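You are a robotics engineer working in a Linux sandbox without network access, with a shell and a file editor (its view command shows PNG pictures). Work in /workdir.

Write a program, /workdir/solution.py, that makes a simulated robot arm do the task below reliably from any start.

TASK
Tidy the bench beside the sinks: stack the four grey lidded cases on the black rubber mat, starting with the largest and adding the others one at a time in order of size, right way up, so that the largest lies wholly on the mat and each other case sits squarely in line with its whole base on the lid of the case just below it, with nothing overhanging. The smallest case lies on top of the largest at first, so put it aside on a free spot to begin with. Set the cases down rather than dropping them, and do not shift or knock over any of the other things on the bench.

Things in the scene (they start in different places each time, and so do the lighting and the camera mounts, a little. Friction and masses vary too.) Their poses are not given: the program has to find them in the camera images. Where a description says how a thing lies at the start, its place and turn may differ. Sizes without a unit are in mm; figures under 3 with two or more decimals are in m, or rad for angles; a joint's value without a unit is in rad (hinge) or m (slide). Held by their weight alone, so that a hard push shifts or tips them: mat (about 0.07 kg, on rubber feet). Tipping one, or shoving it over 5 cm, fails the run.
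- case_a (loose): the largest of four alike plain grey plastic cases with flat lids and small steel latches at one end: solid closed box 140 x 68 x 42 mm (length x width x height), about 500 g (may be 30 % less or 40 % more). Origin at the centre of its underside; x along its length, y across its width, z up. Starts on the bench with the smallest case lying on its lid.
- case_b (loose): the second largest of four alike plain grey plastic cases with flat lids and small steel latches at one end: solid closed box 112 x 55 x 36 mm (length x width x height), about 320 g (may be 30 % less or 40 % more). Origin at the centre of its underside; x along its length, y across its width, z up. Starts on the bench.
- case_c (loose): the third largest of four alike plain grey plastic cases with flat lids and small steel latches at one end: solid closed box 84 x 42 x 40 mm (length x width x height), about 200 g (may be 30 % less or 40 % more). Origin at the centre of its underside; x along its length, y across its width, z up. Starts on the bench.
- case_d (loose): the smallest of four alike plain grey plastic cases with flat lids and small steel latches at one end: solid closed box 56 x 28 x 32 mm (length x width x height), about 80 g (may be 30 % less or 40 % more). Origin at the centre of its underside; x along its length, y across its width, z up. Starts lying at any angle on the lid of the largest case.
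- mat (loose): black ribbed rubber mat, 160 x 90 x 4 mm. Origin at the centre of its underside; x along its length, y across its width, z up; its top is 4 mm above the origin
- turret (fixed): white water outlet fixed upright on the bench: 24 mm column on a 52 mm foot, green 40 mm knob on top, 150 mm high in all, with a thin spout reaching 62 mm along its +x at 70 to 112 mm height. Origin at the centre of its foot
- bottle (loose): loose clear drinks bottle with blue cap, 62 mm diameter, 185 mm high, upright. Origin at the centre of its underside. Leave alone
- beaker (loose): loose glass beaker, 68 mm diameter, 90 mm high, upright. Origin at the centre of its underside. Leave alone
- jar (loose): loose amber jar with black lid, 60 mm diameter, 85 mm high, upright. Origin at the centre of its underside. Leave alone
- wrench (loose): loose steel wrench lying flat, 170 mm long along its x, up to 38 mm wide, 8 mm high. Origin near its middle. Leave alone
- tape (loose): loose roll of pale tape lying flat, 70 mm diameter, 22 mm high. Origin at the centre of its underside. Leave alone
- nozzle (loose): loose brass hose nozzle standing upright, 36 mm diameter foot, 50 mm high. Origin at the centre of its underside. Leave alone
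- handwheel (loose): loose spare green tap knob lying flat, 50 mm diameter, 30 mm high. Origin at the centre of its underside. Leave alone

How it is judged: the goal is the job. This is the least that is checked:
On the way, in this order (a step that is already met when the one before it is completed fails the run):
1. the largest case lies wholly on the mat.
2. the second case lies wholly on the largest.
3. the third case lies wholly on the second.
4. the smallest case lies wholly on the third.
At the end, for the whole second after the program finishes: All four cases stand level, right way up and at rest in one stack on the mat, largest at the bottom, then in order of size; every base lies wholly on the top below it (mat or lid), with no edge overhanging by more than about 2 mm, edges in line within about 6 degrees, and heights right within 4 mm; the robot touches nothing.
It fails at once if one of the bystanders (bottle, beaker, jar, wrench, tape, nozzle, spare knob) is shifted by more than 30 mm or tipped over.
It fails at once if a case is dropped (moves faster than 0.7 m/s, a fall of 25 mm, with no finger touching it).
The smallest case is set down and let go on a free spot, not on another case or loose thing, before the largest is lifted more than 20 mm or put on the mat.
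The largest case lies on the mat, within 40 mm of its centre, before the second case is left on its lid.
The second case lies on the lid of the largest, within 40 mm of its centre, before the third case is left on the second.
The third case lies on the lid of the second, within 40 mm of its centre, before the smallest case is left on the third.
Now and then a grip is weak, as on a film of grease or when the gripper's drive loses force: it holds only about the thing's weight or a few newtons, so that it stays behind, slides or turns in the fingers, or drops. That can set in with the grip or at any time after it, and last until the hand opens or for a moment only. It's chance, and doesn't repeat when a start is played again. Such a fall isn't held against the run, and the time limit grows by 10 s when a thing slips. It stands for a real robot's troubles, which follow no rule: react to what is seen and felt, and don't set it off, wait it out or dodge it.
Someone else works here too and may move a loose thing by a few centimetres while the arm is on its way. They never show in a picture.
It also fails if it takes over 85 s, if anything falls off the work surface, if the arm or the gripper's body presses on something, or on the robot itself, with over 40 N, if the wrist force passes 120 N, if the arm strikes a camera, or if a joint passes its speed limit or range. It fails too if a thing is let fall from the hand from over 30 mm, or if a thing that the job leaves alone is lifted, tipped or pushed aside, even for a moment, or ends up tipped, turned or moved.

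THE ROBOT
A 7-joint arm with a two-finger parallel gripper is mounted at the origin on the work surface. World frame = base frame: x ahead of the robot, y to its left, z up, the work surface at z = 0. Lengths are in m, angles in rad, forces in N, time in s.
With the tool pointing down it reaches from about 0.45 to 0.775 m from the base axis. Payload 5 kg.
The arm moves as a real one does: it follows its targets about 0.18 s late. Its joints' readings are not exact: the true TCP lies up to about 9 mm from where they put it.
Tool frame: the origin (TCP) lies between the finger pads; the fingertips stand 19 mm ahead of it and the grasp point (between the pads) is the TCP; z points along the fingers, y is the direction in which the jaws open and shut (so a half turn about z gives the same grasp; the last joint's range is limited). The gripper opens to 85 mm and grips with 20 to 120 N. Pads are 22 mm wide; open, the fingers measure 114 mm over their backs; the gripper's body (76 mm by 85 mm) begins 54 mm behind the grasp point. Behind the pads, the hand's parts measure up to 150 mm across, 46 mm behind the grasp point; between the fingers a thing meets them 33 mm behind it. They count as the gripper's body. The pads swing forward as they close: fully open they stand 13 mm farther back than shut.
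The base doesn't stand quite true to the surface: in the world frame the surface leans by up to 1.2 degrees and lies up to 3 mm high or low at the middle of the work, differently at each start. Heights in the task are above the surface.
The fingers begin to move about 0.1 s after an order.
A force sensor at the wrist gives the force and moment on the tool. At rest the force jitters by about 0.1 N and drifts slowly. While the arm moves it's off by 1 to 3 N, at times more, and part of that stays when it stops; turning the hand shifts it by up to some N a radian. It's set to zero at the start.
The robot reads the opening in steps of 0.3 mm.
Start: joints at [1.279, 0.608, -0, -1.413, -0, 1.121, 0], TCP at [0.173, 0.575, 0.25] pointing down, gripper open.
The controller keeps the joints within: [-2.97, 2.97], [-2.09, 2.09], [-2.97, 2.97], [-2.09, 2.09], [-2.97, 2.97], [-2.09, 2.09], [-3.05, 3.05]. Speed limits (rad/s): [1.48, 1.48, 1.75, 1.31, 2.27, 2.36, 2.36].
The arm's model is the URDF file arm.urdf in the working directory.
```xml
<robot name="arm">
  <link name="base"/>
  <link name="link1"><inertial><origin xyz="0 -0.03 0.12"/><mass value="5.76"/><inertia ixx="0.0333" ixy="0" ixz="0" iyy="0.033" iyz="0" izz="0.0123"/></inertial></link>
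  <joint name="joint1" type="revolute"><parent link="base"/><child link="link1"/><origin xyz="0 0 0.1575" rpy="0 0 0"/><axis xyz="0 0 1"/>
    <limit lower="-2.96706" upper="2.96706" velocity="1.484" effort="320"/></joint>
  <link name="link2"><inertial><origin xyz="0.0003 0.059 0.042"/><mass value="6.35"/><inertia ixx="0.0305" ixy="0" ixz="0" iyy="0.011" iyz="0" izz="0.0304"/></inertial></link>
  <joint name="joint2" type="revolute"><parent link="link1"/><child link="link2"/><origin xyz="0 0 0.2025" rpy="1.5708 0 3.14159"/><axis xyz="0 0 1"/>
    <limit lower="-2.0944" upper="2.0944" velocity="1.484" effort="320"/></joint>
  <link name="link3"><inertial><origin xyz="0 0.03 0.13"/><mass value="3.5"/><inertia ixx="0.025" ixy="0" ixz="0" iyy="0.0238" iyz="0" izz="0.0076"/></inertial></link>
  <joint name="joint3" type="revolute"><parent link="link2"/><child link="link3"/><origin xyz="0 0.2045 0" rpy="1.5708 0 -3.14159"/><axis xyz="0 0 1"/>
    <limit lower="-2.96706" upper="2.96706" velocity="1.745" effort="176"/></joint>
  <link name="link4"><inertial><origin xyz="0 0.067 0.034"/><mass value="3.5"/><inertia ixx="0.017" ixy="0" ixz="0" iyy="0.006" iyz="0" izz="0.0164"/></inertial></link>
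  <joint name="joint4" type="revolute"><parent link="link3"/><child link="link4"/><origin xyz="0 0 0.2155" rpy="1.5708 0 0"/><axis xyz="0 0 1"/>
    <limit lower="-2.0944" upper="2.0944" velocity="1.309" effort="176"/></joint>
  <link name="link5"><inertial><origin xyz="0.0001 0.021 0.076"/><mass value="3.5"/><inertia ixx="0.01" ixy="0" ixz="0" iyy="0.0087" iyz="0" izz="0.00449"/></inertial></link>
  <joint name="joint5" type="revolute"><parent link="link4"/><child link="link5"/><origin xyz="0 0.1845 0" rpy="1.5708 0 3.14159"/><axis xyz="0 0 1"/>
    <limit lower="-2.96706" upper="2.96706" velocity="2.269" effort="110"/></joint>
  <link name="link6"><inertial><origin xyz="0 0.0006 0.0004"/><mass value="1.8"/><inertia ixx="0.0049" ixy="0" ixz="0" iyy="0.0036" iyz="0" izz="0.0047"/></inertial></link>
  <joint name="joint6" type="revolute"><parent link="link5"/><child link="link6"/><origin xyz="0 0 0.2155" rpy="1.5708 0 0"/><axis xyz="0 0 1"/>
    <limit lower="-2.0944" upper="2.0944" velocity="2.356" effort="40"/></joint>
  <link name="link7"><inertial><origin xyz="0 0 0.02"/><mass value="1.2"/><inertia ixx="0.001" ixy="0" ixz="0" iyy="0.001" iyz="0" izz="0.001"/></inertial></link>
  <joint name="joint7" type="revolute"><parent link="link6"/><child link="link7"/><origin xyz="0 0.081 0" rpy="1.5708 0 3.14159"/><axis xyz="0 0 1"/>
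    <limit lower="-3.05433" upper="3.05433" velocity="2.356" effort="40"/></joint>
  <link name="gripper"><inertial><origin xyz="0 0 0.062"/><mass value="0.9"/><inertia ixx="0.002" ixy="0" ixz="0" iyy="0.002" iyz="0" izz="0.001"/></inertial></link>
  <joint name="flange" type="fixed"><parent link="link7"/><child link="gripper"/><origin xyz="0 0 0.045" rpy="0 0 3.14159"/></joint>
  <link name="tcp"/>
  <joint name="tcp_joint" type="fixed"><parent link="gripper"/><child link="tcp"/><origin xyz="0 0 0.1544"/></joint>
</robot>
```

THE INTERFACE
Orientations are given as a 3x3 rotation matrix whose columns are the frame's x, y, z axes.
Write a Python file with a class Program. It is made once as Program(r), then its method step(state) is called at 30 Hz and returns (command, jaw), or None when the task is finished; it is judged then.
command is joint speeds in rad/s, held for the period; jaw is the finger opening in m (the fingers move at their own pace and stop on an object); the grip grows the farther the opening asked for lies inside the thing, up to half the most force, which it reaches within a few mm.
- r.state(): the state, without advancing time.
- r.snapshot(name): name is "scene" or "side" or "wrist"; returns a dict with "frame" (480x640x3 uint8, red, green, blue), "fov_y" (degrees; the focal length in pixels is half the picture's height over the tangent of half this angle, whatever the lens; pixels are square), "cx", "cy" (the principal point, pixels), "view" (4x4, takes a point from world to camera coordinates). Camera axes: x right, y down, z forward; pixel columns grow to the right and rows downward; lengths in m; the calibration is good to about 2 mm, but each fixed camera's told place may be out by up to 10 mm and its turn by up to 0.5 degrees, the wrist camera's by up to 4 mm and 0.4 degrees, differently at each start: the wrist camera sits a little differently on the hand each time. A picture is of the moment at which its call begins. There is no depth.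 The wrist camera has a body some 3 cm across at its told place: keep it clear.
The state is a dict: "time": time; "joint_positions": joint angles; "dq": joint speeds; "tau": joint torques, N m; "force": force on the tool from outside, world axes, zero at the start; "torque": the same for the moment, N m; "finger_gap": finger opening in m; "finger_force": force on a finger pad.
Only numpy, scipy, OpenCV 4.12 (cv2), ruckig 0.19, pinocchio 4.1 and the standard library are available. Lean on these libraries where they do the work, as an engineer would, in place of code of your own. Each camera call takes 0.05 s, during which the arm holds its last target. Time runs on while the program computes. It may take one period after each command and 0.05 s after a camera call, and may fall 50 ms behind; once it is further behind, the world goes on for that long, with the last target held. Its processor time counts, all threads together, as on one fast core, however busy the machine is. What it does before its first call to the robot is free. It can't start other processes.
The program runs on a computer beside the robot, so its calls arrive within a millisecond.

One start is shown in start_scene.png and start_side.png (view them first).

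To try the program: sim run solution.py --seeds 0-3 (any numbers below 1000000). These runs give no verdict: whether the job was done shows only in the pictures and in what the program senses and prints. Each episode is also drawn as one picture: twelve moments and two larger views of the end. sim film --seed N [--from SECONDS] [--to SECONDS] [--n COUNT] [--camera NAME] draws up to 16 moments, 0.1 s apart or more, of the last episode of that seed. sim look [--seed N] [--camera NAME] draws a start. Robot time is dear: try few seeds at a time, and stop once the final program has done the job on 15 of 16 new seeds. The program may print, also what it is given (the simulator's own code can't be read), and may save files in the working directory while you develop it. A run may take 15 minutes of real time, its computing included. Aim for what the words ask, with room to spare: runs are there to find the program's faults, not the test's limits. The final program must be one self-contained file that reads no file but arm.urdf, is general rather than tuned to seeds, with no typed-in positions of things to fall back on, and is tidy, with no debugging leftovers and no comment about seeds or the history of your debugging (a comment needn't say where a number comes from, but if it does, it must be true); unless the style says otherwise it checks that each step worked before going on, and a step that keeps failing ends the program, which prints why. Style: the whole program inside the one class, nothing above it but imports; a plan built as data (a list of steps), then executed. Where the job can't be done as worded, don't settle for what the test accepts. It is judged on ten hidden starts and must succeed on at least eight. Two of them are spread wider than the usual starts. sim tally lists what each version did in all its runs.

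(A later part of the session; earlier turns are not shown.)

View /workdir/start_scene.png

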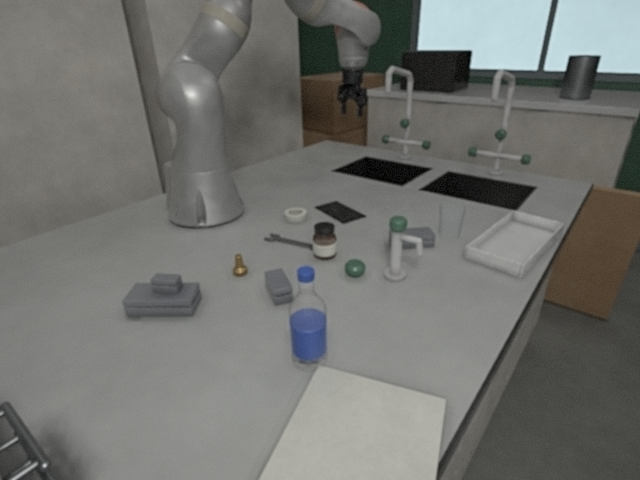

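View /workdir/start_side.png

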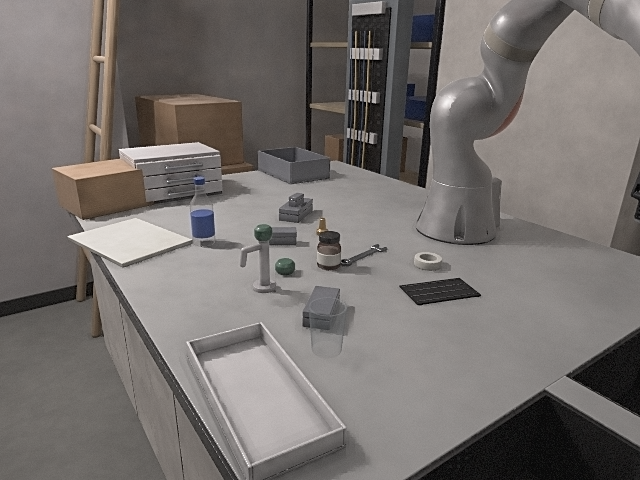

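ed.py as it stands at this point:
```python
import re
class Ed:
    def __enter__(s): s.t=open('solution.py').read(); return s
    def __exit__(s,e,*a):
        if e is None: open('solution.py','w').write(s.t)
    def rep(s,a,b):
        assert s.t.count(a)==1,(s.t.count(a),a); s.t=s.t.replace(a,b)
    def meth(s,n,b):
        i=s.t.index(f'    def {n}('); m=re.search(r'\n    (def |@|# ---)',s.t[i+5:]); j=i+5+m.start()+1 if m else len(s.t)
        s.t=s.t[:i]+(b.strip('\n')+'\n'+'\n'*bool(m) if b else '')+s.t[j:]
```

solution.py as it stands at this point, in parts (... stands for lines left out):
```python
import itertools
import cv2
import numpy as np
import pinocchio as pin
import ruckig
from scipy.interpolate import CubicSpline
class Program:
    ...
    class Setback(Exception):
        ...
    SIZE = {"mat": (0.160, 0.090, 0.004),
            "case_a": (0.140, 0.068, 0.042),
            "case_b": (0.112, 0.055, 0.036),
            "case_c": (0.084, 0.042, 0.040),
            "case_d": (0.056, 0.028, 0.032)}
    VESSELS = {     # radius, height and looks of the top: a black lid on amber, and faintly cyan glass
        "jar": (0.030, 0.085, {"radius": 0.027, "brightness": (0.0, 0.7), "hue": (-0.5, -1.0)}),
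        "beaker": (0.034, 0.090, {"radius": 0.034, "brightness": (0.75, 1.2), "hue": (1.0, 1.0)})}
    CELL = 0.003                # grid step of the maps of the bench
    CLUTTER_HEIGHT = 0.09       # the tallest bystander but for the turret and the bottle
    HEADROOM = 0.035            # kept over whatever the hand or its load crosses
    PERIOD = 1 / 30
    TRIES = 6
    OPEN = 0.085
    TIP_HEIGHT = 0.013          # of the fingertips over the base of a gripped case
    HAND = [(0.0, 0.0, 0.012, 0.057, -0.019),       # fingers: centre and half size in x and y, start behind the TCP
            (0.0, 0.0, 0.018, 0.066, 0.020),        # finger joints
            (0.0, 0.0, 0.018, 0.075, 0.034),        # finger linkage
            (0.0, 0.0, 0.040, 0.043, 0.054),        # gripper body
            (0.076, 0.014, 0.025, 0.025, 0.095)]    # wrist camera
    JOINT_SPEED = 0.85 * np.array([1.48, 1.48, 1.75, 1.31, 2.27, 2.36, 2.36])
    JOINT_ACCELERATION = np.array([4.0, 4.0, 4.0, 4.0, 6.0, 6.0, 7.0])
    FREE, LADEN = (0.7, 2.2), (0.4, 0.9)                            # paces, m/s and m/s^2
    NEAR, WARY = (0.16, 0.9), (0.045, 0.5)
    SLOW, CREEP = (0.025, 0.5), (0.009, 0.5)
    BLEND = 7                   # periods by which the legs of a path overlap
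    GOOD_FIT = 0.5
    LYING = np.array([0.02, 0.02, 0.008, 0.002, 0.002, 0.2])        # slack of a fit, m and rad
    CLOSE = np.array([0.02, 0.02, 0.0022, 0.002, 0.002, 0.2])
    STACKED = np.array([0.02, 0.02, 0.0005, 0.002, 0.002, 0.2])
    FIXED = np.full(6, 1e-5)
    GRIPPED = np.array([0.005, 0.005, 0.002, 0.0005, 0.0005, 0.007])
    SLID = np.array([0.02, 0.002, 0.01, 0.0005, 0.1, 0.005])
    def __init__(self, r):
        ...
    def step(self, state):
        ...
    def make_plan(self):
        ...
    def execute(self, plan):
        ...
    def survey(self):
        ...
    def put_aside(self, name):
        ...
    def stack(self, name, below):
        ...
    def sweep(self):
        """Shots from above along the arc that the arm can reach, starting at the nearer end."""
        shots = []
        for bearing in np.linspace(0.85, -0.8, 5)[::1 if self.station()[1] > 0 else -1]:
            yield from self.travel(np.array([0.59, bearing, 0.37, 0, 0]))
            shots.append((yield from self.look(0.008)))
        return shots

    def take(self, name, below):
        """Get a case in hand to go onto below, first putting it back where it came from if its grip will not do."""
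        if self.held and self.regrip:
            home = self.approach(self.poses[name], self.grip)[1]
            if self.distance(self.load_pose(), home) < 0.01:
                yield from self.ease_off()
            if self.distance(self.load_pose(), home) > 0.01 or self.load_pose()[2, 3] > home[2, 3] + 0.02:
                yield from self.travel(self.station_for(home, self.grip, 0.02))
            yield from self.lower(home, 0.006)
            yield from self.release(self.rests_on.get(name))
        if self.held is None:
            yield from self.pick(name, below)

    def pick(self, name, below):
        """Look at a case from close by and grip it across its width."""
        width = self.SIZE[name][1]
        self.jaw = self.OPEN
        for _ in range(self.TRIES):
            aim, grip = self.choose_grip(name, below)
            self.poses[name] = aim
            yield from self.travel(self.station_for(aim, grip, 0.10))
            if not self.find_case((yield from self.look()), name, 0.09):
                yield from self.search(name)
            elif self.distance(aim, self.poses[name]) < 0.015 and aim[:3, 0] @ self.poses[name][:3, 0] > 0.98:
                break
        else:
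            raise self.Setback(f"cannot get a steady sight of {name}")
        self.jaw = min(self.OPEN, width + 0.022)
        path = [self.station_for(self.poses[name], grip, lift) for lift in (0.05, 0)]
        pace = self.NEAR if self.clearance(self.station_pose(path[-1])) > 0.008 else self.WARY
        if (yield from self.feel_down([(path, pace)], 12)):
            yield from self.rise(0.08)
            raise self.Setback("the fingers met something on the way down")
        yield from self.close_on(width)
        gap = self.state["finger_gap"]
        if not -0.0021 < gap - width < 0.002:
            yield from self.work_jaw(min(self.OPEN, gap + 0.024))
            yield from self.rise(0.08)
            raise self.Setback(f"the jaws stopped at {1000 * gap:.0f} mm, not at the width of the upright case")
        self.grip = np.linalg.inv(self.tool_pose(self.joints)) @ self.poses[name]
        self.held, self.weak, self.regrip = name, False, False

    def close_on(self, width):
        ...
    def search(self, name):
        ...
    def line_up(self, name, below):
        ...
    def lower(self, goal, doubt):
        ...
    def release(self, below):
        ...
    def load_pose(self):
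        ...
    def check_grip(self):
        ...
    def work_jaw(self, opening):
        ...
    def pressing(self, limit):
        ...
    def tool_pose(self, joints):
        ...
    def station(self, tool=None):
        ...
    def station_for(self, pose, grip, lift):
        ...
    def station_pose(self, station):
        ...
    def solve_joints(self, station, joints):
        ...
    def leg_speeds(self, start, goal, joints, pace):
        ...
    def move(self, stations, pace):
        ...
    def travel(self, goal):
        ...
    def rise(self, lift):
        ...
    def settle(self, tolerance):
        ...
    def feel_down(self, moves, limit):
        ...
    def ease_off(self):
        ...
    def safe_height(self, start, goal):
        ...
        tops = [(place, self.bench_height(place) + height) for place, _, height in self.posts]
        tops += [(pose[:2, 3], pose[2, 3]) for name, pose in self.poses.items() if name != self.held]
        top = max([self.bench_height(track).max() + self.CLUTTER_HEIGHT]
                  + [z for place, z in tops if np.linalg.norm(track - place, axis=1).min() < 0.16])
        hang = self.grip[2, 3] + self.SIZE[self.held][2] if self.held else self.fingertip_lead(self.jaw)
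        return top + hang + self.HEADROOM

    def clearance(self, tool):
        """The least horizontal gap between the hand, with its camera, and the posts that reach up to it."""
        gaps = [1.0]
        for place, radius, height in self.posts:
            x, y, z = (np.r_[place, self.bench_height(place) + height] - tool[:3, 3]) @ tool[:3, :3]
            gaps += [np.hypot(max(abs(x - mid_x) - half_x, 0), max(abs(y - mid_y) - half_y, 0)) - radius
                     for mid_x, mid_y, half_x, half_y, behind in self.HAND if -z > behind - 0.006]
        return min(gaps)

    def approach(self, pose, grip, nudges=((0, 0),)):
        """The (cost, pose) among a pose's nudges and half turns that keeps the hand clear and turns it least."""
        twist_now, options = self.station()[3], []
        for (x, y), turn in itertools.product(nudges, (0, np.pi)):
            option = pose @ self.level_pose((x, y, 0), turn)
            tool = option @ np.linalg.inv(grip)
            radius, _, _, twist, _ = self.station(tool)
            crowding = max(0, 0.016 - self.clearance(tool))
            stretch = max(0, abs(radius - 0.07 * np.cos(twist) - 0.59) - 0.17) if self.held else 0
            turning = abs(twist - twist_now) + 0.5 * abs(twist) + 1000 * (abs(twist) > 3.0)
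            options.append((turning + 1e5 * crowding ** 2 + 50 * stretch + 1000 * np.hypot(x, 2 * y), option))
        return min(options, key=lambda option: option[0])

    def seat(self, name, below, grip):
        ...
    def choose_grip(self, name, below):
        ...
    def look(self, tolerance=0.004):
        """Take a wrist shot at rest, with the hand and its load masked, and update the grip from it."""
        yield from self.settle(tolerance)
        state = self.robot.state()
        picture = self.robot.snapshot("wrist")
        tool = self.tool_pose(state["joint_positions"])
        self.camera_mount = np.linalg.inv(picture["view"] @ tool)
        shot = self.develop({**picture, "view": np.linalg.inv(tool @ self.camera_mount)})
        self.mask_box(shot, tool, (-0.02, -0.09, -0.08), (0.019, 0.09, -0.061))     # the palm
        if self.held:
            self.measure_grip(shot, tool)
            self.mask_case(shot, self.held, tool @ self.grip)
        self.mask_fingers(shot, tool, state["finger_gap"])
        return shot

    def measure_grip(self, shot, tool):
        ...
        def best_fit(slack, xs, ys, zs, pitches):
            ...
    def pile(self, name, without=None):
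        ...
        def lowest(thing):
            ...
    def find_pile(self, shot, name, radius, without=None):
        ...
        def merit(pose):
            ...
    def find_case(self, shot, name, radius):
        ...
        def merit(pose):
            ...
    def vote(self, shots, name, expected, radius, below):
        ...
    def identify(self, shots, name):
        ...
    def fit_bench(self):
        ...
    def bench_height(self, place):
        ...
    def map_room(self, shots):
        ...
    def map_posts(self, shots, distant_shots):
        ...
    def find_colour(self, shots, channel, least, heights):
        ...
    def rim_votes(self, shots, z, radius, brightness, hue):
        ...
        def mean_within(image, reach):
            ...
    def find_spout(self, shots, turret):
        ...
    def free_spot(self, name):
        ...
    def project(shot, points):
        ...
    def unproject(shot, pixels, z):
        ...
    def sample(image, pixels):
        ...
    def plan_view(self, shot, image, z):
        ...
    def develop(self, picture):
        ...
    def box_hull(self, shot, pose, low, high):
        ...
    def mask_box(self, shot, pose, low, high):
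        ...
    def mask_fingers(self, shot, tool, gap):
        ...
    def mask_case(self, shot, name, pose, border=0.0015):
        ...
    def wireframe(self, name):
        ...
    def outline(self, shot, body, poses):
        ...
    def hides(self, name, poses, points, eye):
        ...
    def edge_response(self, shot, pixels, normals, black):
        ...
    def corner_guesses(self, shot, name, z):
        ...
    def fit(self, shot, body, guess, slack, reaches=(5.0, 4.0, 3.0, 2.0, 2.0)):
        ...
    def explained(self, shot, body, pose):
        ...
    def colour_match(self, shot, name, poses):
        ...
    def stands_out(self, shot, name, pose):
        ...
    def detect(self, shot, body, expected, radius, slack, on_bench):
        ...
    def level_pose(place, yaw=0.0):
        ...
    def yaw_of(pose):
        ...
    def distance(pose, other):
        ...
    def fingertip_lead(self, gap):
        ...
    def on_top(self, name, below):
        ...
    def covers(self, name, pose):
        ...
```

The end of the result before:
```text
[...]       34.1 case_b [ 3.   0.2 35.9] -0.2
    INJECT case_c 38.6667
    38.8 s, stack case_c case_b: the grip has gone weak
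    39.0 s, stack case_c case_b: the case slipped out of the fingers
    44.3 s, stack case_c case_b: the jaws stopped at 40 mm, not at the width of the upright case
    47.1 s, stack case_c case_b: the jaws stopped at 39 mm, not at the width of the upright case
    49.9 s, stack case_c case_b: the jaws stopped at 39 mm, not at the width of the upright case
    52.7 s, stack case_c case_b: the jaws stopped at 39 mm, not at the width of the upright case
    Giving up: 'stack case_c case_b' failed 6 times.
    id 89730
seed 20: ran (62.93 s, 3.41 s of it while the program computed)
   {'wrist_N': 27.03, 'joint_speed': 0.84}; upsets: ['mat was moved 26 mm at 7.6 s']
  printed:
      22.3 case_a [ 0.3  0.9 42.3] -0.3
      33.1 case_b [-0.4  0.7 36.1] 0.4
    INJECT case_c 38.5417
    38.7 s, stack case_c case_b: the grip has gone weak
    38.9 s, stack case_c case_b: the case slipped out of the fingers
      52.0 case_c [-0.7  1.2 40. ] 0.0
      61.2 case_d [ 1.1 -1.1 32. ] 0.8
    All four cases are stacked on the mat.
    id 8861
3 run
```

```bash
cd /workdir; python3 - <<'E'
from ed import Ed
with Ed() as e:
    e.meth('clearance','''
    def clearance(self, tool):
        """The least horizontal gap between the hand and the posts and neighbouring cases that reach up to it."""
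        tops = [(*place, self.bench_height(place) + height, radius) for place, radius, height in self.posts]
        spots = np.array(list(itertools.product(np.linspace(-0.5, 0.5, 7), (-0.5, 0, 0.5), [0])))
        for name, pose in self.poses.items():
            if name not in ("mat", self.held) and self.distance(pose, tool) > 0.065:
                tops += [(*point, 0) for point in spots * self.SIZE[name] @ pose[:3, :3].T + pose[:3, 3]]
        tops, hand = np.array(tops)[:, None], np.array(self.HAND)
        local = (tops[..., :3] - tool[:3, 3]) @ tool[:3, :3]
        gaps = np.linalg.norm(np.maximum(abs(local[..., :2] - hand[:, :2]) - hand[:, 2:4], 0), axis=-1) - tops[..., 3]
        return gaps[-local[..., 2] > hand[:, 4] - 0.006].min(initial=1.0)
''')
    e.rep('''            options.append((turning + 1e5 * crowding ** 2 + 50 * stretch + 1000 * np.hypot(x, 2 * y), option))''','''            cost = turning + 1e5 * crowding ** 2 + 50 * stretch + 1000 * np.hypot(x, 2 * y)
            out_of_reach = abs(twist) > 3.0 or not 0.43 < radius < 0.79
            options.append((cost + 1000 * out_of_reach, option))''')
    e.rep(' + 1000 * (abs(twist) > 3.0)','')
    e.rep('''        for bearing in np.linspace(0.85, -0.8, 5)[::1 if self.station()[1] > 0 else -1]:
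            yield from self.travel(np.array([0.59, bearing''','''        radius, start, end = (0.59, 0.85, -0.8) if self.station()[1] > 0 else (0.53, -0.9, 0.9)
        for bearing in np.linspace(start, end, 5):
            yield from self.travel(np.array([radius, bearing''')
    e.rep('along the arc that the arm can reach, starting at the nearer end.','along an arc over the bench, from the nearer end; the way back gives other views.')
    e.rep('''            raise self.Setback(f"the jaws stopped at {1000 * gap:.0f} mm, not at the width of the upright case")''','''            tipped = abs(gap - height) < 0.002
            raise self.Setback("it lies on its side" if tipped else f"the jaws stopped at {1000 * gap:.0f} mm")''')
    e.rep('        width = self.SIZE[name][1]\n','        _, width, height = self.SIZE[name]\n')
    e.rep('''        if self.held is None:
            yield from self.pick(name, below)
''','''        if self.held:
            yield from self.settle(0.02)
        else:
            yield from self.pick(name, below)
''')
E
cat solution.py; awk 'length>120' solution.py
```

```text
import itertools

import cv2
import numpy as np
import pinocchio as pin
import ruckig
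from scipy.interpolate import CubicSpline


class Program:
    """Stacks four cases on a mat, largest first, guided by the wrist camera and the wrist force.

    The pose of a thing is a 4x4 matrix at the centre of its top face. A station of the hand is
    (radius, bearing, height, twist, pitch): the TCP in cylinder coordinates, the hand's turn away
    from the outward direction, and its tilt about the jaw axis. Methods that take time are
    generators of joint speeds, one set per control period.
    """

    class Setback(Exception):
        """A step did not work; the message says why."""

    SIZE = {"mat": (0.160, 0.090, 0.004),
            "case_a": (0.140, 0.068, 0.042),
            "case_b": (0.112, 0.055, 0.036),
            "case_c": (0.084, 0.042, 0.040),
            "case_d": (0.056, 0.028, 0.032)}
    VESSELS = {     # radius, height and looks of the top: a black lid on amber, and faintly cyan glass
        "jar": (0.030, 0.085, {"radius": 0.027, "brightness": (0.0, 0.7), "hue": (-0.5, -1.0)}),
        "beaker": (0.034, 0.090, {"radius": 0.034, "brightness": (0.75, 1.2), "hue": (1.0, 1.0)})}
    CELL = 0.003                # grid step of the maps of the bench
    CLUTTER_HEIGHT = 0.09       # the tallest bystander but for the turret and the bottle
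    HEADROOM = 0.035            # kept over whatever the hand or its load crosses

    PERIOD = 1 / 30
    TRIES = 6
    OPEN = 0.085
    TIP_HEIGHT = 0.013          # of the fingertips over the base of a gripped case
    HAND = [(0.0, 0.0, 0.012, 0.057, -0.019),       # fingers: centre and half size in x and y, start behind the TCP
            (0.0, 0.0, 0.018, 0.066, 0.020),        # finger joints
            (0.0, 0.0, 0.018, 0.075, 0.034),        # finger linkage
            (0.0, 0.0, 0.040, 0.043, 0.054),        # gripper body
            (0.076, 0.014, 0.025, 0.025, 0.095)]    # wrist camera
    JOINT_SPEED = 0.85 * np.array([1.48, 1.48, 1.75, 1.31, 2.27, 2.36, 2.36])
    JOINT_ACCELERATION = np.array([4.0, 4.0, 4.0, 4.0, 6.0, 6.0, 7.0])
    FREE, LADEN = (0.7, 2.2), (0.4, 0.9)                            # paces, m/s and m/s^2
    NEAR, WARY = (0.16, 0.9), (0.045, 0.5)
    SLOW, CREEP = (0.025, 0.5), (0.009, 0.5)
    BLEND = 7                   # periods by which the legs of a path overlap

    GOOD_FIT = 0.5
    LYING = np.array([0.02, 0.02, 0.008, 0.002, 0.002, 0.2])        # slack of a fit, m and rad
    CLOSE = np.array([0.02, 0.02, 0.0022, 0.002, 0.002, 0.2])
    STACKED = np.array([0.02, 0.02, 0.0005, 0.002, 0.002, 0.2])
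    FIXED = np.full(6, 1e-5)
    GRIPPED = np.array([0.005, 0.005, 0.002, 0.0005, 0.0005, 0.007])
    SLID = np.array([0.02, 0.002, 0.01, 0.0005, 0.1, 0.005])

    def __init__(self, r):
        self.robot = r
        self.model = pin.buildModelFromUrdf("arm.urdf")
        self.data = self.model.createData()
        self.tcp = self.model.getFrameId("tcp")
        cv2.setNumThreads(1)
        self.line_finder = cv2.createLineSegmentDetector(cv2.LSD_REFINE_STD, 0.8, 0.6, 1.0)
        self.wires = {name: self.wireframe(name) for name in self.SIZE}
        self.cells = np.dstack(np.meshgrid(np.arange(0.1, 0.92, self.CELL), np.arange(-0.75, 0.75, self.CELL)))

        self.poses = {}                 # last known pose of the mat and each case
        self.rests_on = {"case_d": "case_a"}
        self.posts = []                 # (place, radius, height) of the tall bystanders
        self.bench = np.zeros(3)        # plane coefficients, see bench_height
        self.room = None                # distance from each cell to the nearest thing
        self.camera_mount = None        # told pose of the wrist camera in the tool frame
        self.jaw_middles = []           # where that camera has seen the middle of the jaws, along tool y
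        self.held = None                # name of the case in the hand
        self.grip = None                # its pose in the tool frame
        self.weak = False               # whether this grip has been felt to weaken
        self.regrip = False             # whether the case must be put back and gripped anew
        self.jaw = self.OPEN
        self.state = r.state()
        self.joints = np.array(self.state["joint_positions"], float)    # the controller's target
        self.script = self.execute(self.make_plan())

    def step(self, state):
        self.state = state
        speeds = next(self.script, None)
        if speeds is None:
            return None
        self.joints = self.joints + speeds * self.PERIOD
        return speeds, self.jaw

    # ------------------------------------------------------------------ plan

    def make_plan(self):
        """The job as a list of (action, arguments)."""
        levels = sorted(self.SIZE, key=self.SIZE.get, reverse=True)
        plan = [(self.survey, ()), (self.put_aside, (levels[-1],))]
        plan += [(self.stack, (upper, lower)) for lower, upper in zip(levels, levels[1:])]
        return plan

    def execute(self, plan):
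        for action, arguments in plan:
            title = " ".join((action.__name__, *arguments))
            for _ in range(self.TRIES):
                try:
                    yield from action(*arguments)
                    break
                except self.Setback as setback:
                    print(f"{self.state['time']:.1f} s, {title}: {setback}")
            else:
                print(f"Giving up: '{title}' failed {self.TRIES} times.")
                return
        print("All four cases are stacked on the mat.")

    def survey(self):
        """Sweep the wrist camera over the bench and map the things, the tall bystanders and the free room."""
        fixed = [self.robot.snapshot(name) for name in ("scene", "side")]
        shots = yield from self.sweep()
        self.poses = {}
        for name, (_, _, height) in self.SIZE.items():
            below = self.rests_on.get(name)
            if below:
                expected, radius = self.on_top(name, below), self.SIZE[below][0] / 2
            else:
                expected, radius = self.level_pose((0, 0, height)), 0.9
            pose = self.vote(shots, name, expected, radius, below)[1]
            if pose is None:
                raise self.Setback(f"cannot find {name}")
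            self.poses[name] = pose
        self.fit_bench()
        self.map_room(shots)
        self.map_posts(shots, [self.develop(picture) for picture in fixed])

    def put_aside(self, name):
        """Move a case to a free spot on the bench."""
        yield from self.take(name, None)
        spot = self.free_spot(name)
        yaw = np.arctan2(spot[1], spot[0]) + np.clip(self.station()[3], -1.5, 1.5)
        goal = self.level_pose((*spot, self.bench_height(spot) + self.SIZE[name][2]), yaw)
        yield from self.travel(self.station_for(goal, self.grip, 0.025))
        yield from self.look()
        yield from self.lower(goal, 0.007)
        yield from self.release(None)
        if not self.find_case((yield from self.look()), name, 0.05):
            raise self.Setback("it is not where it was set down")

    def stack(self, name, below):
        """Put a case squarely on the middle of the thing below, and check how it ended up."""
        yield from self.take(name, below)
        goal = yield from self.line_up(name, below)
        yield from self.lower(goal, 0.004)
        if self.load_pose()[2, 3] > goal[2, 3] + 0.014:
            self.regrip = True
            raise self.Setback("met something before the case was down")
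        yield from self.release(below)
        shot = yield from self.look()
        if not self.find_case(shot, name, 0.05):
            raise self.Setback("it is not where it was set down")
        self.mask_case(shot, name, self.poses[name])
        if not self.find_pile(shot, below, 0.05, without=name):
            raise self.Setback(f"cannot see {below} under it")
        offset = np.linalg.inv(self.poses[below]) @ self.poses[name]
        extent = abs(offset[:2, 3]) + abs(offset[:2, :2]) @ self.SIZE[name][:2] / 2
        margin = (np.array(self.SIZE[below][:2]) / 2 - extent).min()
        if margin < 0.002 or abs(offset[0, 1]) > np.radians(4):
            raise self.Setback(f"it does not sit squarely (margin {1000 * margin:.1f} mm)")

    # ------------------------------------------------------------------ handling

    def sweep(self):
        """Shots from above along an arc over the bench, from the nearer end; the way back gives other views."""
        shots = []
        radius, start, end = (0.59, 0.85, -0.8) if self.station()[1] > 0 else (0.53, -0.9, 0.9)
        for bearing in np.linspace(start, end, 5):
            yield from self.travel(np.array([radius, bearing, 0.37, 0, 0]))
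            shots.append((yield from self.look(0.008)))
        return shots

    def take(self, name, below):
        """Get a case in hand to go onto below, first putting it back where it came from if its grip will not do."""
        if self.held and self.regrip:
            home = self.approach(self.poses[name], self.grip)[1]
            if self.distance(self.load_pose(), home) < 0.01:
                yield from self.ease_off()
            if self.distance(self.load_pose(), home) > 0.01 or self.load_pose()[2, 3] > home[2, 3] + 0.02:
                yield from self.travel(self.station_for(home, self.grip, 0.02))
            yield from self.lower(home, 0.006)
            yield from self.release(self.rests_on.get(name))
        if self.held:
            yield from self.settle(0.02)
        else:
            yield from self.pick(name, below)

    def pick(self, name, below):
        """Look at a case from close by and grip it across its width."""
        _, width, height = self.SIZE[name]
        self.jaw = self.OPEN
        for _ in range(self.TRIES):
            aim, grip = self.choose_grip(name, below)
            self.poses[name] = aim
            yield from self.travel(self.station_for(aim, grip, 0.10))
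            if not self.find_case((yield from self.look()), name, 0.09):
                yield from self.search(name)
            elif self.distance(aim, self.poses[name]) < 0.015 and aim[:3, 0] @ self.poses[name][:3, 0] > 0.98:
                break
        else:
            raise self.Setback(f"cannot get a steady sight of {name}")
        self.jaw = min(self.OPEN, width + 0.022)
        path = [self.station_for(self.poses[name], grip, lift) for lift in (0.05, 0)]
        pace = self.NEAR if self.clearance(self.station_pose(path[-1])) > 0.008 else self.WARY
        if (yield from self.feel_down([(path, pace)], 12)):
            yield from self.rise(0.08)
            raise self.Setback("the fingers met something on the way down")
        yield from self.close_on(width)
        gap = self.state["finger_gap"]
        if not -0.0021 < gap - width < 0.002:
            yield from self.work_jaw(min(self.OPEN, gap + 0.024))
            yield from self.rise(0.08)
            tipped = abs(gap - height) < 0.002
            raise self.Setback("it lies on its side" if tipped else f"the jaws stopped at {1000 * gap:.0f} mm")
        self.grip = np.linalg.inv(self.tool_pose(self.joints)) @ self.poses[name]
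        self.held, self.weak, self.regrip = name, False, False

    def close_on(self, width):
        """Close the jaws gradually, giving way upwards if the advancing fingertips meet the surface."""
        grounded = self.pressing(12)
        for opening in np.arange(self.jaw, width - 0.004, -0.0025):
            self.jaw = opening
            yield np.zeros(7)
            if grounded() and self.state["finger_gap"] > width + 0.003:
                self.jaw = self.state["finger_gap"] + 0.004
                yield from self.rise(0.008)
                yield from self.settle(0.004)
        yield from self.work_jaw(width - 0.01)

    def search(self, name):
        """Find a case that is not where it was: from higher up, and failing that all over the bench."""
        station = self.station()
        station[[0, 2]] = np.clip(station[0], 0.42, 0.72), 0.30
        yield from self.travel(station)
        if not self.identify([(yield from self.look())], name) and not self.identify((yield from self.sweep()), name):
            raise self.Setback(f"cannot find {name}")

    def line_up(self, name, below):
        """Bring the held case to just over the thing below, looking past it at the pile. Returns its goal."""
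        goal = self.seat(name, below, self.grip)[1]
        station = self.station_for(goal @ self.level_pose((-0.07 if below == "mat" else -0.03, 0, 0)), self.grip, 0)
        station[0] = np.clip(station[0], 0.42, 0.76)
        station[2] = self.safe_height(station, self.station_for(goal, self.grip, 0))
        for looks in range(self.TRIES):
            yield from self.travel(station)
            before = self.poses[below]
            if not self.find_pile((yield from self.look()), below, 0.09):
                raise self.Setback(f"cannot see {below}")
            if looks and self.distance(before, self.poses[below]) < 0.006:
                return self.level_pose((self.poses[below] - before)[:3, 3] / 2) @ goal
            goal = self.seat(name, below, self.grip)[1]
            room = self.clearance(goal @ np.linalg.inv(self.grip))
            if room < 0.003 and self.choose_grip(name, below)[1][0, 3] < self.grip[0, 3] - 0.015:
                self.regrip = True
                raise self.Setback("with this grip there is no room for the hand")
            station = self.station_for(goal, self.grip, 0.02 if room > 0.008 else 0.06)
        raise self.Setback(f"cannot get a steady sight of {below}")

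    def lower(self, goal, doubt):
        """Lower the held case until it is felt to rest on something, creeping from doubt above its goal."""
        yield from self.settle(0.004)
        above, beyond = (self.station_for(goal, self.grip, lift) for lift in (doubt, -0.02))
        if not (yield from self.feel_down([([above], self.SLOW), ([beyond], self.CREEP)], 4.5)):
            raise self.Setback("felt nothing under the case")

    def release(self, below):
        """Let go of a case that rests on below, correct that pile's height by the touch, and draw back."""
        name, pose = self.held, self.load_pose()
        if below:
            surprise = pose[2, 3] - self.on_top(name, below)[2, 3]
            correction = self.level_pose((0, 0, np.clip(surprise / 2, -0.002, 0.002)))
            self.poses.update({thing: correction @ self.poses[thing] for thing in self.pile(below)})
            pose[2, 3] = self.on_top(name, below)[2, 3]
        self.poses[name], self.rests_on[name], self.held = pose, below, None
        yield from self.work_jaw(min(self.OPEN, self.SIZE[name][1] + 0.014))
        yield from self.rise(0.09)

    def load_pose(self):
        """Where the held case is now."""
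        pose = self.tool_pose(self.state["joint_positions"]) @ self.grip
        return self.level_pose(pose[:3, 3], self.yaw_of(pose))
< truncated lines 288-726 >
...2.COLOR_RGB2GRAY)
        grey = cv2.GaussianBlur(grey / np.percentile(grey[::8, ::8], 75), (0, 0), 0.9)
        red, green, blue = cv2.split(cv2.log(cv2.GaussianBlur(rgb, (0, 0), 1.5) + 30))
        tint = cv2.merge([blue - (red + green) / 2, green - red])
        tint -= np.median(tint[::8, ::8][grey[::8, ::8] > 0.95], axis=0)
        features = cv2.merge([grey, 3 * tint[..., 0], 2 * tint[..., 1]])
        return {"P": lens @ view[:3], "eye": np.linalg.inv(view)[:3, 3], "grey": grey, "tint": tint,
                "du": cv2.Sobel(features, -1, 1, 0, scale=0.125),
                "dv": cv2.Sobel(features, -1, 0, 1, scale=0.125),
                "clear": np.ones_like(grey), "past_case": False}

    def box_hull(self, shot, pose, low, high):
        """Image outline of the box between two opposite corners given in the frame pose."""
        corners = np.array(list(itertools.product(*zip(low, high))))
        pixels = self.project(shot, corners @ pose[:3, :3].T + pose[:3, 3])
        return cv2.convexHull(pixels.astype(np.float32))[:, 0]

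    def mask_box(self, shot, pose, low, high):
        """Mark the part of a shot that a box hides."""
        cv2.fillConvexPoly(shot["clear"], self.box_hull(shot, pose, low, high).round().astype(np.int32), 0)

    def mask_fingers(self, shot, tool, gap):
        tips = self.fingertip_lead(gap) + 0.002
        for side in (-1, 1):
            pad = side * gap / 2
            self.mask_box(shot, tool, (-0.014, pad - side * 0.003, -0.04), (0.014, pad + side * 0.017, tips))
            self.mask_box(shot, tool, (-0.02, pad - side * 0.012, -0.07), (0.021, side * 0.08, tips - 0.046))

    def mask_case(self, shot, name, pose, border=0.0015):
        length, width, height = self.SIZE[name]
        half = np.array([length, width]) / 2 + border
        self.mask_box(shot, pose, (*-half, -height), (*half, 0))
        shot["past_case"] = True

    # ------------------------------------------------------------------ box fitting

    def wireframe(self, name):
        """Points along a box's edges, with each edge's direction and its two face normals."""
        size = np.array(self.SIZE[name]) - (name != "mat") * np.array([0.0004, 0.0004, 0])     # lids are bevelled
        axes, rows = np.eye(3), []
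        for along, i, j in ((0, 1, 2), (1, 0, 2), (2, 0, 1)):
            count = int(size[along] / (0.012 if along == 2 else 0.003))
            for a, b, t in itertools.product((-1, 1), (-1, 1), np.linspace(-1, 1, count + 2)[1:-1]):
                point = (t * axes[along] + a * axes[i] + b * axes[j] - axes[2]) * size / 2
                if name == "mat" and along == 0 and abs(t) > 0.85:
                    point[1] += a * 0.0015      # its corner feet stand proud of its sides
                rows.append((point, axes[along], a * axes[i], b * axes[j]))
        return np.array(rows).transpose(1, 0, 2)

    def outline(self, shot, body, poses):
        """Edge points of a body at several poses.

        Returns their world places, pixels and outward image normals, whether they are the mat's,
        whether they face the camera, and whether they are also in sight.
        """
        parts = []
        for name, offset in body.items():
            points, along, face_a, face_b = self.wires[name]
            frames = poses @ offset
            eye = (np.linalg.inv(frames) @ np.r_[shot["eye"], 1])[:, None, :3]
            sight = (eye - points) / np.linalg.norm(eye - points, axis=-1, keepdims=True)
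            facing_a, facing_b = (face_a * sight).sum(-1), (face_b * sight).sum(-1)
            exposed = (facing_a > 0) != (facing_b > 0)
            if name != "mat":
                exposed |= (facing_a > 0.15) & (face_b[:, 2] > 0)
            used, turn = exposed.any(0), frames[:, :3, :3].transpose(0, 2, 1)
            world, exposed = points[used] @ turn + frames[:, None, :3, 3], exposed[:, used]
            for other in body:
                if body[other][2, 3] > offset[2, 3]:
                    exposed &= ~self.hides(other, poses @ body[other], world, shot["eye"])
            way_round = np.sign((np.cross(sight, along) * (face_a + face_b)).sum(-1, keepdims=True))
            parts.append((world, (way_round * along)[:, used] @ turn, np.full(exposed.shape, name == "mat"), exposed))
        world, along, black, exposed = (np.concatenate(part, axis=1) for part in zip(*parts))
        pixels = self.project(shot, world)
        tangent = self.project(shot, world + 0.001 * along) - pixels
        tangent /= np.linalg.norm(tangent, axis=-1, keepdims=True) + 1e-9
        in_sight = exposed & (self.sample(shot["clear"], pixels) > 0.99)
        return world, pixels, tangent[..., ::-1] * (1, -1), black, exposed, in_sight

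    def hides(self, name, poses, points, eye):
        """Whether the lines of sight to the points pass through a posed box."""
        size, turn, place = np.array(self.SIZE[name]), poses[:, :3, :3], poses[:, None, :3, 3]
        start, rays = (eye - place) @ turn + (0, 0, size[2] / 2), (points - eye) @ turn + 1e-12
        half = (size / 2 + (0.001, 0.001, 0)) * np.sign(rays)
        return ((-half - start) / rays).max(-1) < ((half - start) / rays).min(-1)

    def edge_response(self, shot, pixels, normals, black):
        """Gradient across an expected edge, and how much (0 to 1) it looks like it.

        The edge of a black thing must be strong and brighten outwards.
        """
        du, dv = self.sample(shot["du"], pixels), self.sample(shot["dv"], pixels)
        nu, nv = normals[..., :1], normals[..., 1:]
        outwards = du * nu + dv * nv
        across, along = (outwards ** 2).sum(-1), ((du * nv - dv * nu) ** 2).sum(-1)
        likeness = across / (across + 5 * along + np.where(black, 0.04, 0.006) ** 2)
        return np.sqrt(across), likeness * (~black | (outwards[..., 0] > 0))

    def corner_guesses(self, shot, name, z):
        """Level poses, top at height z, that put a corner where two straight edges meet squarely."""
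        if "segments" not in shot:
            lines = self.line_finder.detect(cv2.convertScaleAbs(shot["grey"], alpha=220))[0]
            shot["segments"] = np.zeros((0, 2, 2)) if lines is None else lines.reshape(-1, 2, 2)
        ends = self.unproject(shot, shot["segments"].astype(float), z)
        ends = ends[..., 0] + 1j * ends[..., 1]
        ends = ends[abs(ends[:, 1] - ends[:, 0]) > 0.007]
        middle, span = ends.mean(1), abs(ends[:, 1] - ends[:, 0])
        heading = (ends[:, 1] - ends[:, 0]) / span
        offset = (middle[None] - middle[:, None]) / heading[:, None]
        i, j = np.nonzero((abs((heading[None] / heading[:, None]).real) < 0.2)
                          & (span[:, None] > span[None])
                          & (abs(offset.real) < span[:, None] / 2 + 0.025)
                          & (abs(offset.imag) < span[None] / 2 + 0.025))
        corner = middle[i] + offset[i, j].real * heading[i]
        first = -np.sign(offset[i, j].real) * heading[i]
        second = 1j * np.sign(offset[i, j].imag) * heading[i]
        length, width, _ = self.SIZE[name]
        long_side, short_side = np.r_[first, second], np.r_[second, first]
        centres = np.r_[corner, corner] + (long_side * length + short_side * width) / 2
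        poses = [self.level_pose((c.real, c.imag, z), yaw) for c, yaw in zip(centres, np.angle(long_side))]
        return np.reshape(poses, (-1, 4, 4))

    def fit(self, shot, body, guess, slack, reaches=(5.0, 4.0, 3.0, 2.0, 2.0)):
        """Pull a body onto image edges within reaches (pixels); slack is the doubt in its pose.

        Returns the pose, how well (0 to 1) each visible point lies on an edge, and the share in sight.
        """
        pose, moved = guess.copy(), np.zeros(6)
        for reach in reaches:
            world, pixels, normals, black, exposed, seen = (a[0] for a in self.outline(shot, body, pose[None]))
            if seen.sum() < 12:
                return pose, np.zeros(1), 0.0
            world, pixels, normals = world[seen], pixels[seen], normals[seen]
            steps = np.arange(-reach - 0.5, reach + 0.6, 0.5)
            across, likeness = self.edge_response(
                shot, pixels[:, None] + steps[:, None] * normals[:, None], normals[:, None], black[seen, None])
            before, here, after = across[:, :-2], across[:, 1:-1], across[:, 2:]
            merit = ((here >= before) & (here > after)) * likeness[:, 1:-1]
            best = (merit * here ** 0.25 * np.exp(-0.5 * (steps[1:-1] / reach) ** 2)).argmax(1)
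            pick = np.arange(len(best)), best
            miss, merit = steps[1:-1][best], merit[pick]
            axes = pose[:3, :3].T[:, None]
            motions = np.concatenate([axes + 0 * world, np.cross(axes, world - pose[:3, 3])])
            jacobian = ((self.project(shot, world + 1e-4 * motions) - pixels) * normals).sum(-1).T / 1e-4
            change = np.zeros(6)
            for scale in (reach, reach / 2, reach / 3):
                weight = 0.2 * merit / (1 + ((miss - jacobian @ change) / scale) ** 2) ** 2
                change = np.linalg.solve((jacobian.T * weight) @ jacobian + np.diag(slack ** -2.0),
                                         (jacobian.T * weight) @ miss - moved / slack ** 2)
            moved += change
            pose = pose @ pin.exp6(change).homogeneous
        on_edge = merit * np.exp(-0.5 * ((miss - jacobian @ change) / 1.2) ** 2)
        return pose, on_edge, seen.sum() / exposed.sum()

    def explained(self, shot, body, pose):
        """How much image edge a posed body accounts for, which tells the close parallel edges of a pile apart."""
        return (self.fit(shot, body, pose, self.FIXED, [2.0])[1] - 0.3).sum()

    def colour_match(self, shot, name, poses):
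        """How well (0 to 1) the tops of posed boxes have the mat's black or the cases' blue-grey."""
        spots = np.array(list(itertools.product(np.linspace(-0.47, 0.47, 10), np.linspace(-0.4, 0.4, 4), [0])))
        world = (spots * self.SIZE[name]) @ poses[:, :3, :3].transpose(0, 2, 1) + poses[:, None, :3, 3]
        pixels = self.project(shot, world)
        clear, grey, tint = (self.sample(shot[key], pixels) for key in ("clear", "grey", "tint"))
        if name == "mat":
            match = grey < 0.55
        else:
            match = (grey > 0.25) * (abs(tint).max(-1) < 0.17) * np.clip(0.6 + tint[..., 0] / 0.04, 0, 1)
        return ((match * clear).sum(1) + 0.1) / (clear.sum(1) + 0.1)

    def stands_out(self, shot, name, pose):
        """Share of a box's silhouette across which its own colour gives way to the bench's."""
        length, width, height = self.SIZE[name]
        hull = self.box_hull(shot, pose, (-length / 2, -width / 2, -height), (length / 2, width / 2, 0))
        sides = np.roll(hull, -1, axis=0) - hull
        lengths = np.linalg.norm(sides, axis=1)
        run = np.linspace(0, lengths.sum(), 80, endpoint=False)
        k = np.searchsorted(np.cumsum(lengths), run, side="right")
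        tangent = sides[k] / lengths[k, None]
        rim = hull[k] + tangent * (run - (np.cumsum(lengths) - lengths)[k])[:, None]
        pairs = rim[:, None] + np.array([[-3.0], [3.0]]) * (tangent[:, None, ::-1] * (1, -1))
        pairs = pairs[self.sample(shot["clear"], pairs).min(1) > 0.99]
        if len(pairs) < 8:
            return 0.0
        colour = 1 - self.sample(shot["grey"], pairs)[..., None] if name == "mat" else self.sample(shot["tint"], pairs)
        own = np.median(colour[:, 0], axis=0)
        step = (colour[:, 0] - colour[:, 1]) @ own / (own @ own + 1e-6)
        return np.clip(3 * step - 0.6, 0, 1).mean()

    def detect(self, shot, body, expected, radius, slack, on_bench):
        """Sightings (score, pose) of a body within radius of an expected pose, best first."""
        name, alone = next(iter(body)), len(body) == 1
        least_in_sight = 0.15 if shot["past_case"] else 0.55
        nudged = [expected @ self.level_pose((x, y, 0)) for x, y in itertools.product((0, -0.004, 0.004), repeat=2)]
        poses = np.concatenate([nudged, self.corner_guesses(shot, name, expected[2, 3])])
        poses = poses[np.linalg.norm(poses[:, :2, 3] - expected[:2, 3], axis=1) < radius]
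        poses[poses[:, :3, 0] @ expected[:3, 0] < 0, :3, :2] *= -1
        _, pixels, normals, black, exposed, seen = self.outline(shot, body, poses)
        rough = (self.edge_response(shot, pixels, normals, black)[1] * seen).sum(1) / (seen.sum(1) + 5)
        rough *= seen.sum(1) > least_in_sight * exposed.sum(1)
        if alone:
            rough *= self.colour_match(shot, name, poses)
        starts = []
        for k in np.argsort(-rough):
            if rough[k] < 0.25 or len(starts) == 5:
                break
            if all(self.distance(poses[k], other) > 0.003 for other in starts):
                starts.append(poses[k])
        sightings = []
        for start in starts + [expected]:
            pose, on_edge, in_sight = self.fit(shot, body, start, slack)
            score = on_edge.mean() * in_sight ** 0.15 * (in_sight > least_in_sight)
            if alone and score > 0:
                score *= self.colour_match(shot, name, pose[None])[0]
                score = np.sqrt(score) * (0.3 + 0.7 * self.stands_out(shot, name, pose) if on_bench else 0.8)
            if score > self.GOOD_FIT - 0.03 * (len(body) - 1):
                sightings.append((score, self.level_pose(pose[:3, 3], self.yaw_of(pose))))
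        return sorted(sightings, key=lambda sighting: -sighting[0])

    # ------------------------------------------------------------------ geometry

    @staticmethod
    def level_pose(place, yaw=0.0):
        c, s = np.cos(yaw), np.sin(yaw)
        return np.array([[c, -s, 0, place[0]], [s, c, 0, place[1]], [0, 0, 1, place[2]], [0, 0, 0, 1]])

    @staticmethod
    def yaw_of(pose):
        return np.arctan2(pose[1, 0], pose[0, 0])

    @staticmethod
    def distance(pose, other):
        """Horizontal distance between two poses."""
        return np.linalg.norm(pose[:2, 3] - other[:2, 3])

    def fingertip_lead(self, gap):
        """How far the fingertips stand ahead of the TCP at a given opening."""
        return 0.019 - 0.013 * (gap / self.OPEN) ** 2

    def on_top(self, name, below):
        """The pose of a case that sits squarely on the middle of another thing."""
        return self.poses[below] @ self.level_pose((0, 0, self.SIZE[name][2]))

    def covers(self, name, pose):
        """Whether a pose's centre lies over or under a thing's top."""
        offset = (np.linalg.inv(self.poses[name]) @ pose)[:2, 3]
        return (2 * abs(offset) < self.SIZE[name][:2]).all()
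            grip[:3, 3] = -shift, np.median(self.jaw_middles or 0), self.TIP_HEIGHT + self.fingertip_lead(width) - height
            fits = (self.fit(shot, {self.held: np.eye(4)}, tool @ shift.homogeneous @ self.grip, slack) for shift in shifts)
                                 + [np.linalg.norm(places - place, axis=-1) - radius - 0.05 for place, radius, _ in self.posts])
```

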